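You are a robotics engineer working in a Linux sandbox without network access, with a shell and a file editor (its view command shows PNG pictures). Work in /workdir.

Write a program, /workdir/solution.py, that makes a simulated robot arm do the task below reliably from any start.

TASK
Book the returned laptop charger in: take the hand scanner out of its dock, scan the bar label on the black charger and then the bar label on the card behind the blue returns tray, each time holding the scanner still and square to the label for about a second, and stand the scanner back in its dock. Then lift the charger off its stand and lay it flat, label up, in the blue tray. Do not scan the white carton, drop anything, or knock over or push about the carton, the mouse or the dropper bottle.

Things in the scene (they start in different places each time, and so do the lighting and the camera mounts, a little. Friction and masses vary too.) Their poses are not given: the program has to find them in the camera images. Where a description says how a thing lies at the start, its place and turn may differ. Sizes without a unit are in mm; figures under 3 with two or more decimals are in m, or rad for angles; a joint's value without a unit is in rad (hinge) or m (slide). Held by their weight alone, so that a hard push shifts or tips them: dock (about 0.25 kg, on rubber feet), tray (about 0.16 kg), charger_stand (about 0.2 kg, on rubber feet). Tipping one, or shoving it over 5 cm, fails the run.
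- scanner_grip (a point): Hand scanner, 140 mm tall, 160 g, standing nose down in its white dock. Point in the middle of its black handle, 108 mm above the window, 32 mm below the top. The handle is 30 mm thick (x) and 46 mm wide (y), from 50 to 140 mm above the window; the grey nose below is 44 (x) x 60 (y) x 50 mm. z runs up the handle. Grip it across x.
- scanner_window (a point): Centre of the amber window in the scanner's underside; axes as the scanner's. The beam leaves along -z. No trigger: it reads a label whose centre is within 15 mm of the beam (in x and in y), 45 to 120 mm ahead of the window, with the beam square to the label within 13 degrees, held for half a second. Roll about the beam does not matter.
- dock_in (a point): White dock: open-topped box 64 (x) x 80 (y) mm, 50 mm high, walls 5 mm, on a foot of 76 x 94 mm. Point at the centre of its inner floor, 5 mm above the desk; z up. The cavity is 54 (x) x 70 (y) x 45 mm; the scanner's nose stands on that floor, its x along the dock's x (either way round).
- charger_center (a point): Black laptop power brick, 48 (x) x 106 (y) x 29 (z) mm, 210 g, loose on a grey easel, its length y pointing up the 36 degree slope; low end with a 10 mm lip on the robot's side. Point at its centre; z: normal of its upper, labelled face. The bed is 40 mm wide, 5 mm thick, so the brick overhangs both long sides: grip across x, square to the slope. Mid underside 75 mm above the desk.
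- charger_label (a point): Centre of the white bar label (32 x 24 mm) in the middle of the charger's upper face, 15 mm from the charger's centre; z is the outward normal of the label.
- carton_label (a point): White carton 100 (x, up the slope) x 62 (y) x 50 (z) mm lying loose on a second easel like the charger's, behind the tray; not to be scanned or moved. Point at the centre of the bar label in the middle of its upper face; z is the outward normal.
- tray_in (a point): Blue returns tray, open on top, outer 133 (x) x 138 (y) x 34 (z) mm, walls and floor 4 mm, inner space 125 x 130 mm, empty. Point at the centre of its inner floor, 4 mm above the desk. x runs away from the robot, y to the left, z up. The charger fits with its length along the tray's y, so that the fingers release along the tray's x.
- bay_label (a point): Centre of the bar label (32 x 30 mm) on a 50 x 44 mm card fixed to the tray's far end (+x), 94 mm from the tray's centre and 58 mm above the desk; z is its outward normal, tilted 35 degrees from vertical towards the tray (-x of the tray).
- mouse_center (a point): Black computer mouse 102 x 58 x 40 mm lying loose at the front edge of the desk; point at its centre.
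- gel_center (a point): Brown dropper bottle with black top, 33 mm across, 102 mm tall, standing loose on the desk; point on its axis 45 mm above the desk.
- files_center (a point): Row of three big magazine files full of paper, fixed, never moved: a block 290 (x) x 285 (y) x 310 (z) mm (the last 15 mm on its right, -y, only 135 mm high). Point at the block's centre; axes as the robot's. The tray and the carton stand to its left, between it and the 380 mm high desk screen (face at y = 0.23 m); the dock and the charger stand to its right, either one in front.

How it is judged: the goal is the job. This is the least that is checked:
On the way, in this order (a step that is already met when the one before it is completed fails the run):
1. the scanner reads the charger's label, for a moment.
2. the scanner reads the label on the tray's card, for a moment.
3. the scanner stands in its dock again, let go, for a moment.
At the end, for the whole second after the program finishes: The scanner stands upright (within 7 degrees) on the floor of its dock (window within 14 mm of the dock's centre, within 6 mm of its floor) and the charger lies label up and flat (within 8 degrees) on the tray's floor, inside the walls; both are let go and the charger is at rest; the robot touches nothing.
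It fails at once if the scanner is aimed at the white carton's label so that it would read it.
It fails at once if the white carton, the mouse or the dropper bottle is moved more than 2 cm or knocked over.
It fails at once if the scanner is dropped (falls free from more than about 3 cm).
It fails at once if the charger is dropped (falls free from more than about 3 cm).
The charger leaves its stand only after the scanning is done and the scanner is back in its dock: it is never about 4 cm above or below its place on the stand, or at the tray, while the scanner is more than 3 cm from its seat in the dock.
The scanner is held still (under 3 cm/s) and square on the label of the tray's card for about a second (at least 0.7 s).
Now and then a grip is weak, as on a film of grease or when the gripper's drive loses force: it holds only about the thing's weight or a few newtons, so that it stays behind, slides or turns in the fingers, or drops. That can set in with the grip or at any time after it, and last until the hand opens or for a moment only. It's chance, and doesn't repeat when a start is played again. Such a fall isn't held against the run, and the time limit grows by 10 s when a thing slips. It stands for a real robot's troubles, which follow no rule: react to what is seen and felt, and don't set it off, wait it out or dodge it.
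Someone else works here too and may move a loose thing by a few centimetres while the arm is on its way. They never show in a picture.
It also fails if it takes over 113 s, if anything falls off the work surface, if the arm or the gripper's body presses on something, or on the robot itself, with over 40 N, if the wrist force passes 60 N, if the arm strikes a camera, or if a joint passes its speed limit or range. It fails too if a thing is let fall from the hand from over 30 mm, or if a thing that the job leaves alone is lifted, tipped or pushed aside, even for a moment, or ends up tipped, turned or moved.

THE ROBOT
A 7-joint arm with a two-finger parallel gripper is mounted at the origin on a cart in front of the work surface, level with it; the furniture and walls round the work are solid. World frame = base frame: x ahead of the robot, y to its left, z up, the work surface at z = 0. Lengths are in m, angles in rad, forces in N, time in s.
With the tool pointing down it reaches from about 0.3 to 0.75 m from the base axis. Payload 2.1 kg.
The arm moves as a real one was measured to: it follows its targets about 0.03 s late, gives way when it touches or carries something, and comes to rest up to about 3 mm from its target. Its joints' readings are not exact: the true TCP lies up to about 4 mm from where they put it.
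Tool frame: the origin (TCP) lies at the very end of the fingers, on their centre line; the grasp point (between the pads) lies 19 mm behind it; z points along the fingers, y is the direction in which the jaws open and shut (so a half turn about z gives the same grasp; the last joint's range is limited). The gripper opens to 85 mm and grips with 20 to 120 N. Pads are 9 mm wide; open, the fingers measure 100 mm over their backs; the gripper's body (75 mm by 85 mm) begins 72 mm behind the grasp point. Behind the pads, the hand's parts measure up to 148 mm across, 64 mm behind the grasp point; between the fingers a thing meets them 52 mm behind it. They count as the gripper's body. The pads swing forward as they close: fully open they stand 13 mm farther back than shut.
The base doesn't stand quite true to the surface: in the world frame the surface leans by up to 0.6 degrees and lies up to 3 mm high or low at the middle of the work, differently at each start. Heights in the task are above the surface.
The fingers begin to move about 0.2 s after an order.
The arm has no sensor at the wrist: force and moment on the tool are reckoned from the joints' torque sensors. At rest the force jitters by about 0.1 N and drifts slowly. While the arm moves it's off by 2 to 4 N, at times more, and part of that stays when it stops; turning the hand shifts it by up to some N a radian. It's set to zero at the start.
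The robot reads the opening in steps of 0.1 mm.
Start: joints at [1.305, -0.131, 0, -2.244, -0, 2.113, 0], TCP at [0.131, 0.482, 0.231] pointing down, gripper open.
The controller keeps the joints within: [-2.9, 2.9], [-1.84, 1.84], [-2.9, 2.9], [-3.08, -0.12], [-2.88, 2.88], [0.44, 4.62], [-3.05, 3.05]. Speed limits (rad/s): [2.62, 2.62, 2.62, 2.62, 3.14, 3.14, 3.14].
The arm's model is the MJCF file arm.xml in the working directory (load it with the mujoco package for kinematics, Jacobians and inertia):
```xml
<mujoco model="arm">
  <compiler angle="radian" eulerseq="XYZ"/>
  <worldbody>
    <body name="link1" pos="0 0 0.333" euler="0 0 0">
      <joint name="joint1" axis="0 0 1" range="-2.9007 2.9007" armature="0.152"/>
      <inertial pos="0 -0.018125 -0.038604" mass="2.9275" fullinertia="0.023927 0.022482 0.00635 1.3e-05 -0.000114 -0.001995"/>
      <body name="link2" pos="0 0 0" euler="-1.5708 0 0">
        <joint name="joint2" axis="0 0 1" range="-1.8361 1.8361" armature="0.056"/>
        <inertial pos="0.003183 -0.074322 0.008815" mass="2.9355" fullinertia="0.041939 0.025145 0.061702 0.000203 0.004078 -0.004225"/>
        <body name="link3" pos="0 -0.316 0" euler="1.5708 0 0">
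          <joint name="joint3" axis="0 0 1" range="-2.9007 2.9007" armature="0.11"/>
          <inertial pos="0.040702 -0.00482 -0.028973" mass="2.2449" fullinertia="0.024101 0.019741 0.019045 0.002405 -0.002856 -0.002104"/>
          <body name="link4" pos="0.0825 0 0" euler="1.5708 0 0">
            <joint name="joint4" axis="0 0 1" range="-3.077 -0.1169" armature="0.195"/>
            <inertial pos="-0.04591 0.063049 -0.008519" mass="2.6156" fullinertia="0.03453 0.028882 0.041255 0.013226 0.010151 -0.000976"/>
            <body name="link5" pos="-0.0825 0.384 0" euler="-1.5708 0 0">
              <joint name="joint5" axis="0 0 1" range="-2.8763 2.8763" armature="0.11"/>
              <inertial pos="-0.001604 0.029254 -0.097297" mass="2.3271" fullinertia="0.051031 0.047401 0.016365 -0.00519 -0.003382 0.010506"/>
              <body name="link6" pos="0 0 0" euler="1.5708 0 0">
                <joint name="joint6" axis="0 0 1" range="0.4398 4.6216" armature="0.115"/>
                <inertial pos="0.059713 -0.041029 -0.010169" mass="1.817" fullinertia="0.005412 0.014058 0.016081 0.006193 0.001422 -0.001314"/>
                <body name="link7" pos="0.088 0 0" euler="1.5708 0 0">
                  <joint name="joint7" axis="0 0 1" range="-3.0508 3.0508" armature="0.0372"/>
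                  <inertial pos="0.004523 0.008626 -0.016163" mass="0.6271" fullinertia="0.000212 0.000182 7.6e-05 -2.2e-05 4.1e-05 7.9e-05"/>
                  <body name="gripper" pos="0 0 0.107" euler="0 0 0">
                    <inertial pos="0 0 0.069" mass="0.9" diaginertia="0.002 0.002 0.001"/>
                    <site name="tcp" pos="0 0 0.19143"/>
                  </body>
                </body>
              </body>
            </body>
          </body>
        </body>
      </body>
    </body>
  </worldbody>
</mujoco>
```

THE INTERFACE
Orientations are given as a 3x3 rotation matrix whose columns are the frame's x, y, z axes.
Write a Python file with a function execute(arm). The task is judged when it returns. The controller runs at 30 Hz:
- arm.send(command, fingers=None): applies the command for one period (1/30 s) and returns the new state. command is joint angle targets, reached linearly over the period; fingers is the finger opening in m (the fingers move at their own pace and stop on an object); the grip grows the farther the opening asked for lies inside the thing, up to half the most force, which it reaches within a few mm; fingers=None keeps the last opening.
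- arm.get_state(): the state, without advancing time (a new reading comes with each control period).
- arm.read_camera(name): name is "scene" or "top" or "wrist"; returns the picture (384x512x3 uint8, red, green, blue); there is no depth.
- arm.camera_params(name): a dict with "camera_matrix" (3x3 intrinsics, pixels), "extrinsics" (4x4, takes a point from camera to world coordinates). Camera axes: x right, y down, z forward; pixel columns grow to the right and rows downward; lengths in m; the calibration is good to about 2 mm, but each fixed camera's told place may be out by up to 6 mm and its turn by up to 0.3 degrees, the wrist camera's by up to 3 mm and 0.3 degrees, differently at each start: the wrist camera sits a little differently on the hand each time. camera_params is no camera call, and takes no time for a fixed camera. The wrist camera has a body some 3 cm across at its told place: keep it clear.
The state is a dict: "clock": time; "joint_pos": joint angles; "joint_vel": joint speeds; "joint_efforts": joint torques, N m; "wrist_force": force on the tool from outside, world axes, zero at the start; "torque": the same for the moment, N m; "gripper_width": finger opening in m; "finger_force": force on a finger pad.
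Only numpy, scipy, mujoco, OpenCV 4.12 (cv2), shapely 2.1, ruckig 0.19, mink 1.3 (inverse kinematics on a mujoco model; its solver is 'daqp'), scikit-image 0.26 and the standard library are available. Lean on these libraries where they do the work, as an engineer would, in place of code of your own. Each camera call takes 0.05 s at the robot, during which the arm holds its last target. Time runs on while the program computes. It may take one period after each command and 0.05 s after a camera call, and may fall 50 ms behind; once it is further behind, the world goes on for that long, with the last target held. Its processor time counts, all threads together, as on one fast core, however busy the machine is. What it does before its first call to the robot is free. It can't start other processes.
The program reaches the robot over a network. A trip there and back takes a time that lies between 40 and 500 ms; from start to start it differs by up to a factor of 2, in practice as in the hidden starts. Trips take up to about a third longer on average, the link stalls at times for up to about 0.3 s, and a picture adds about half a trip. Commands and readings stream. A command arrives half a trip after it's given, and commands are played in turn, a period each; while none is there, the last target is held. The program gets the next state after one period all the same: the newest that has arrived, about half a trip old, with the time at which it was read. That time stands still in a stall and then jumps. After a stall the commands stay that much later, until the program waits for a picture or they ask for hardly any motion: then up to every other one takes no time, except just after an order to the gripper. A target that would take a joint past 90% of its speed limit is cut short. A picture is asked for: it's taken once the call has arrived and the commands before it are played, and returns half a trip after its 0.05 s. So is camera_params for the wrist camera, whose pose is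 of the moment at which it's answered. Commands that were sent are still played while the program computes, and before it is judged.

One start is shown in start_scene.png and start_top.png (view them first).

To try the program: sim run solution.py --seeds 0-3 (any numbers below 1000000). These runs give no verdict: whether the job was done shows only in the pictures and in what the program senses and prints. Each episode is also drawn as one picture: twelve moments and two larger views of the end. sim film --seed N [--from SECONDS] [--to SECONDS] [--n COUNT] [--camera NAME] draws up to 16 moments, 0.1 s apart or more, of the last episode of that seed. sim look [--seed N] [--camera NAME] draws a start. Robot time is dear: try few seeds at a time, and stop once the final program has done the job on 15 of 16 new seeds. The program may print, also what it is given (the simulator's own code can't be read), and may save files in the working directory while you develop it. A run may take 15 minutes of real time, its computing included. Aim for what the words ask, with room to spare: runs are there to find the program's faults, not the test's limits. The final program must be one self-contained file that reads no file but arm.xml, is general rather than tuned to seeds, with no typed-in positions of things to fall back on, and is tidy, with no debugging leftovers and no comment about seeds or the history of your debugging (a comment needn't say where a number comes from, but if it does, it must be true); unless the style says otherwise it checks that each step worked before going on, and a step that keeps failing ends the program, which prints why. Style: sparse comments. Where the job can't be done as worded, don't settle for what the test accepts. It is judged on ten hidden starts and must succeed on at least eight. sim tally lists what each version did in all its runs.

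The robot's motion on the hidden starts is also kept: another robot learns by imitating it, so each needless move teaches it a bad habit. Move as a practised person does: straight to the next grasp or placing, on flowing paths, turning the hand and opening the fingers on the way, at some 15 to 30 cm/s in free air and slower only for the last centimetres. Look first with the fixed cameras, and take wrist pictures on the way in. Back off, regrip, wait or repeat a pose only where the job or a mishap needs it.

View /workdir/start_scene.png

View /workdir/start_top.png

```bash
cd /workdir; ls -la; sim --help; sim run --help; sim look --help; sim film --help; nproc; python -V
```

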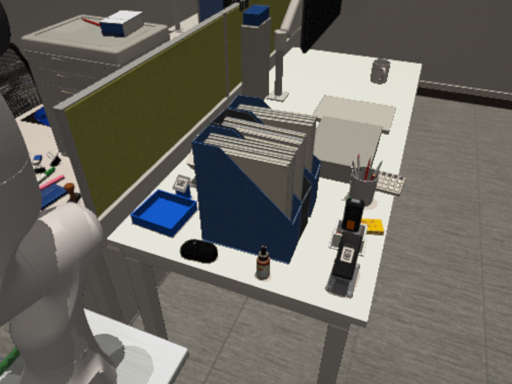

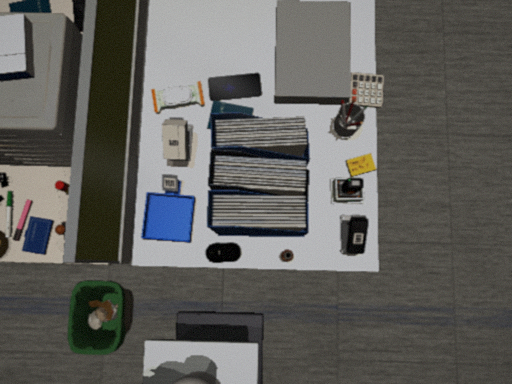

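```text
total 640
drwxr-xr-x  3 agent agent   4096 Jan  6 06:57 .
drwxr-xr-x 23 root  root    4096 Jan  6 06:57 ..
-rw-r--r--  1 agent agent   2516 Jan  1  1970 arm.xml
drwxr-xr-x  2 agent agent   4096 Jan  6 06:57 pics
-rw-r--r--  1 agent agent 296918 Jan  1  1970 start_scene.png
-rw-r--r--  1 agent agent 337686 Jan  1  1970 start_top.png
usage: sim [-h] {run,look,film,tally} ...

positional arguments:
  {run,look,film,tally}

options:
  -h, --help            show this help message and exit
usage: sim run [-h] [--seeds SEEDS] [--film] program

positional arguments:
  program

options:
  -h, --help     show this help message and exit
  --seeds SEEDS
  --film
usage: sim look [-h] [--seed SEED] [--camera CAMERA]

options:
  -h, --help       show this help message and exit
  --seed SEED
  --camera CAMERA
usage: sim film [-h] [--seed SEED] [--from START] [--to STOP] [--n N]
                [--camera CAMERA]

options:
  -h, --help       show this help message and exit
  --seed SEED
  --from START
  --to STOP
  --n N
  --camera CAMERA
4
Python 3.13.15
```

```bash
cd /workdir; for s in 0 1; do sim look --seed $s; done; sim look --seed 0 --camera wrist; ls -la pics; sim tally
```

```text
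picture: /workdir/pics/look_1.png
picture: /workdir/pics/look_2.png
picture: /workdir/pics/look_3.png
total 744
drwxr-xr-x 2 agent agent   4096 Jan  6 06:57 .
drwxr-xr-x 3 agent agent   4096 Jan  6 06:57 ..
-rw-r--r-- 1 agent agent 277468 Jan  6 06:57 look_1.png
-rw-r--r-- 1 agent agent 286253 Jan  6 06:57 look_2.png
-rw-r--r-- 1 agent agent 188003 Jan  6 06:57 look_3.png
no runs yet
```

View /workdir/pics/look_1.png

View /workdir/pics/look_2.png

View /workdir/pics/look_3.png

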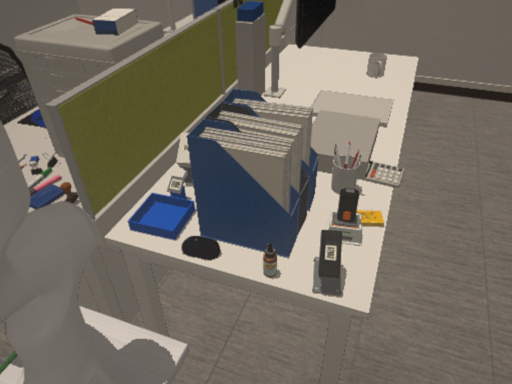

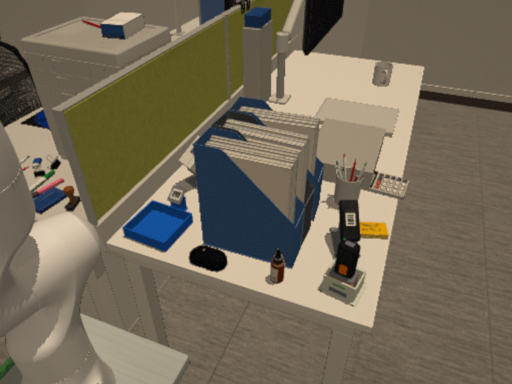

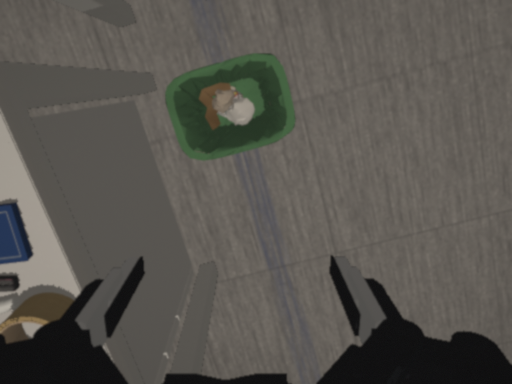

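```bash
cd /workdir; mkdir -p data; cat > probe.py <<'E'
import numpy as np, pickle, time, os, glob
def execute(arm):
    d={}
    s=arm.get_state(); print(s)
    for n in ['top','scene','wrist']:
        d[n]=arm.read_camera(n); t=arm.get_state()['clock']; d[n+'_p']=arm.camera_params(n); print(n,t,arm.get_state()['clock'])
    d['s']=s
    print([round(arm.send(s['joint_pos'])['clock'],3) for i in range(12)])
    k=len(glob.glob('data/start_*'))
    if k==0: print({k:v for k,v in d.items() if k.endswith('_p')}, os.getcwd())
    pickle.dump(d,open('data/start_%02d.pkl'%k,'wb'))
E
time sim run probe.py --seeds 0-7; ls data
```

```text
seed 0: ran (2.91 s)
  peaks (forces smoothed over 0.04 s; joint_speed as a share of its limit): {'wrist_N': 0.13, 'joint_speed': 0.0}
  printed:
    {'clock': 0.0, 'joint_pos': array([ 1.30482068e+00, -1.32065359e-01,  4.60662278e-06, -2.24633066e+00,
           -7.44688350e-05,  2.11307115e+00,  6.19414929e-06]), 'joint_vel': array([-1.01440726e-03, -2.96193045e-04, -6.33254910e-04, -5.52049302e-05,
            3.06302174e-04,  2.02603894e-03,  2.53803443e-04]), 'joint_efforts': array([ 2.25522246e-02, -2.67642803e+01, -7.89779334e-02,  2.39739264e+01,
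            6.84264629e-01,  2.61160640e+00,  1.00174006e-01]), 'wrist_force': array([0., 0., 0.]), 'torque': array([-0.00256138, -0.0016568 , -0.00385272]), 'finger_force': 0.0, 'gripper_width': 0.085422}
    top 0.225 0.225
    scene 0.5167 0.5167
    wrist 0.85 1.0167
    [1.067, 1.108, 1.142, 1.175, 1.192, 1.217, 1.267, 1.3, 1.325, 1.358, 1.4, 1.417]
seed 1: ran (2.8 s)
  peaks (forces smoothed over 0.04 s; joint_speed as a share of its limit): {'wrist_N': 0.14, 'joint_speed': 0.0}
  printed:
    {'clock': 0.0, 'joint_pos': array([ 1.30486679e+00, -1.32058606e-01,  6.89272725e-07, -2.24633265e+00,
           -7.51764009e-05,  2.11308162e+00, -1.78179317e-06]), 'joint_vel': array([-0.00075883, -0.00026384,  0.00108171,  0.00077265,  0.00038023,
            0.0010624 ,  0.00030634]), 'joint_efforts': array([ -0.16452995, -26.5311253 ,  -0.27858643,  24.05904164,
             0.70104548,   2.63551708,   0.10269545]), 'wrist_force': array([0., 0., 0.]), 'torque': array([ 0.0038019 , -0.00869858,  0.00257356]), 'finger_force': 0.0, 'gripper_width': 0.085422}
    top 0.2 0.2
    scene 0.4667 0.4667
    wrist 0.7583 0.925
    [0.95, 0.983, 1.008, 1.042, 1.092, 1.125, 1.15, 1.183, 1.217, 1.258, 1.292, 1.325]
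    {'top_p': {'camera_matrix': array([[485.67100957,   0.        , 257.20135872],
           [  0.        , 485.67100957, 186.63969223],
           [  0.        ,   0.        ,   1.        ]]), 'extrinsics': array([[-0.01914479, -0.99360114,  0.11131149,  0.38519721],
           [-0.99980385,  0.01846067, -0.00717347, -0.13637337],
           [ 0.00507268, -0.11142699, -0.99375968,  1.41382076],
           [ 0.        ,  0.        ,  0.        ,  1.        ]])}, 'scene_p': {'camera_matrix': array([[410.58929895,   0.        , 252.77561133],
           [  0.        , 410.58929895, 193.16271886],
           [  0.        ,   0.        ,   1.        ]]), 'extrinsics': array([[ 0.37508733, -0.57039055,  0.73072848, -0.22719808],
           [-0.92696336, -0.22487252,  0.30028534, -0.46072228],
           [-0.00695917, -0.78999176, -0.61307797,  0.78168867],
           [ 0.        ,  0.        ,  0.        ,  1.        ]])}, 'wrist_p': {'camera_matrix': array([[379.50343079,   0.        , 251.71204429],
           [  0.        , 379.50343079, 188.77047109],
           [  0.        ,   0.        ,   1.        ]]), 'extrinsics': array([[-9.64922770e-01,  2.51663262e-01,  7.47639702e-02,
             1.02027395e-01],
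           [ 2.62533531e-01,  9.24489425e-01,  2.76397264e-01,
             4.04866961e-01],
           [ 4.40537183e-04,  2.86330062e-01, -9.58130942e-01,
             4.02551027e-01],
           [ 0.00000000e+00,  0.00000000e+00,  0.00000000e+00,
             1.00000000e+00]])}} /workdir
seed 2: ran (3.17 s)
  peaks (forces smoothed over 0.04 s; joint_speed as a share of its limit): {'wrist_N': 0.12, 'joint_speed': 0.0}
  printed:
    {'clock': 0.0, 'joint_pos': array([ 1.30482000e+00, -1.32062245e-01,  1.06147176e-07, -2.24633185e+00,
           -7.70827285e-05,  2.11308500e+00,  1.01169384e-06]), 'joint_vel': array([ 0.00056687,  0.00043134,  0.00056229, -0.00072149,  0.00033074,
            0.00048934,  0.00050074]), 'joint_efforts': array([  0.06834266, -26.8115956 ,  -0.04660709,  23.95897628,
             0.68911122,   2.60895956,   0.07980846]), 'wrist_force': array([0., 0., 0.]), 'torque': array([ 0.0009575 ,  0.00499532, -0.00272064]), 'finger_force': 0.0, 'gripper_width': 0.085422}
    top 0.2833 0.2833
    scene 0.6583 0.6583
    wrist 1.0167 1.2333
    [1.25, 1.283, 1.342, 1.367, 1.4, 1.442, 1.475, 1.508, 1.542, 1.575, 1.608, 1.642]
seed 3: ran (3.36 s)
  peaks (forces smoothed over 0.04 s; joint_speed as a share of its limit): {'wrist_N': 0.11, 'joint_speed': 0.0}
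  printed:
    {'clock': 0.0, 'joint_pos': array([ 1.30475587e+00, -1.32062755e-01, -1.25425326e-05, -2.24633135e+00,
           -6.61035110e-05,  2.11307865e+00,  2.32506149e-06]), 'joint_vel': array([ 1.31921893e-04,  7.06807449e-05, -4.02202902e-04, -7.62649483e-04,
           -7.47310674e-05, -2.06995239e-04,  1.60853633e-04]), 'joint_efforts': array([  0.35338305, -26.75437005,   0.25369425,  23.95561398,
             0.69332228,   2.62315259,   0.09781927]), 'wrist_force': array([0., 0., 0.]), 'torque': array([-0.00253033, -0.00351762, -0.00537905]), 'finger_force': 0.0, 'gripper_width': 0.085422}
    top 0.2917 0.2917
    scene 0.7 0.7
    wrist 1.1667 1.4
    [1.433, 1.45, 1.483, 1.517, 1.567, 1.6, 1.633, 1.667, 1.7, 1.725, 1.758, 1.792]
seed 4: ran (3.38 s)
  peaks (forces smoothed over 0.04 s; joint_speed as a share of its limit): {'wrist_N': 0.13, 'joint_speed': 0.0}
  printed:
    {'clock': 0.0, 'joint_pos': array([ 1.30485102e+00, -1.32058415e-01,  2.22634789e-06, -2.24632578e+00,
           -7.35754398e-05,  2.11307897e+00, -6.42625953e-06]), 'joint_vel': array([-2.60392536e-04, -7.75455239e-04, -4.75639009e-04, -1.12742064e-04,
            4.40525946e-05, -2.43806416e-04,  1.87779597e-04]), 'joint_efforts': array([ -0.08358511, -26.54805319,  -0.21873426,  24.04510587,
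             0.68256786,   2.65483709,   0.07770592]), 'wrist_force': array([0., 0., 0.]), 'torque': array([ 0.00999114, -0.00717606,  0.01072935]), 'finger_force': 0.0, 'gripper_width': 0.085422}
    top 0.325 0.325
    scene 0.7 0.7
    wrist 1.1583 1.4
    [1.45, 1.475, 1.508, 1.55, 1.583, 1.608, 1.625, 1.658, 1.725, 1.758, 1.792, 1.817]
seed 5: ran (2.78 s)
  peaks (forces smoothed over 0.04 s; joint_speed as a share of its limit): {'wrist_N': 0.12, 'joint_speed': 0.0}
  printed:
    {'clock': 0.0, 'joint_pos': array([ 1.30483122e+00, -1.32066548e-01, -6.79219863e-09, -2.24633858e+00,
           -7.14999079e-05,  2.11307470e+00, -7.68740858e-06]), 'joint_vel': array([-4.00361085e-04, -1.05461436e-03, -8.03757757e-05, -3.42284635e-04,
            1.27782495e-04, -9.62250913e-04, -9.18355581e-04]), 'joint_efforts': array([ 1.46262604e-02, -2.68598599e+01, -1.01021481e-01,  2.39251416e+01,
            6.75591746e-01,  2.60210801e+00,  1.08089758e-01]), 'wrist_force': array([0., 0., 0.]), 'torque': array([-0.00084437,  0.0022601 ,  0.00362297]), 'finger_force': 0.0, 'gripper_width': 0.085422}
    top 0.1167 0.1167
    scene 0.5417 0.5417
    wrist 0.775 0.925
    [0.958, 0.983, 1.025, 1.058, 1.1, 1.117, 1.15, 1.183, 1.217, 1.267, 1.292, 1.325]
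seed 6: ran (3.24 s)
  peaks (forces smoothed over 0.04 s; joint_speed as a share of its limit): {'wrist_N': 0.12, 'joint_speed': 0.0}
  printed:
    {'clock': 0.0, 'joint_pos': array([ 1.30485875e+00, -1.32064227e-01,  1.13853542e-06, -2.24633148e+00,
           -8.05151171e-05,  2.11308410e+00, -8.16893677e-07]), 'joint_vel': array([-9.02419856e-05, -5.11096587e-04, -1.79585352e-04,  4.43317290e-04,
            2.82924507e-04, -3.92737570e-05, -1.11147451e-04]), 'joint_efforts': array([ -0.12834028, -26.5995143 ,  -0.26744197,  24.02078204,
             0.6689904 ,   2.63377419,   0.08988446]), 'wrist_force': array([0., 0., 0.]), 'torque': array([0.00439554, 0.00159959, 0.00203868]), 'finger_force': 0.0, 'gripper_width': 0.085422}
    top 0.2833 0.2833
    scene 0.675 0.675
    wrist 0.95 1.2917
    [1.317, 1.35, 1.392, 1.417, 1.45, 1.475, 1.5, 1.533, 1.592, 1.617, 1.65, 1.692]
seed 7: ran (3.07 s)
  peaks (forces smoothed over 0.04 s; joint_speed as a share of its limit): {'wrist_N': 0.13, 'joint_speed': 0.0}
  printed:
    {'clock': 0.0, 'joint_pos': array([ 1.30479503e+00, -1.32062738e-01, -5.18811956e-06, -2.24634054e+00,
           -7.14670034e-05,  2.11307591e+00, -9.57008333e-07]), 'joint_vel': array([ 7.54991388e-05,  7.05920583e-05,  5.87891274e-04, -4.54946963e-04,
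            2.99221392e-04,  2.18978145e-04, -8.44736774e-04]), 'joint_efforts': array([ 1.82024651e-01, -2.68743864e+01,  2.59359086e-02,  2.39636484e+01,
            6.79328029e-01,  2.58413942e+00,  9.94692392e-02]), 'wrist_force': array([0., 0., 0.]), 'torque': array([-0.00536552,  0.00359321,  0.00973423]), 'finger_force': 0.0, 'gripper_width': 0.085422}
    top 0.2417 0.2417
    scene 0.6083 0.6083
    wrist 0.9583 1.1583
    [1.192, 1.208, 1.242, 1.275, 1.275, 1.275, 1.275, 1.275, 1.442, 1.483, 1.517, 1.55]
seed 0 drawn, picture: /workdir/pics/film_8_0.png
seed 1 drawn, picture: /workdir/pics/film_8_1.png
seed 2 drawn, picture: /workdir/pics/film_8_2.png
seed 3 drawn, picture: /workdir/pics/film_8_3.png
seed 4 drawn, picture: /workdir/pics/film_8_4.png
seed 5 drawn, picture: /workdir/pics/film_8_5.png
seed 6 drawn, picture: /workdir/pics/film_8_6.png
seed 7 drawn, picture: /workdir/pics/film_8_7.png
8 run
start_00.pkl
start_01.pkl
start_02.pkl
start_03.pkl
start_04.pkl
start_05.pkl
start_06.pkl
start_07.pkl

real	0m33.940s
user	0m0.027s
sys	0m0.007s
```

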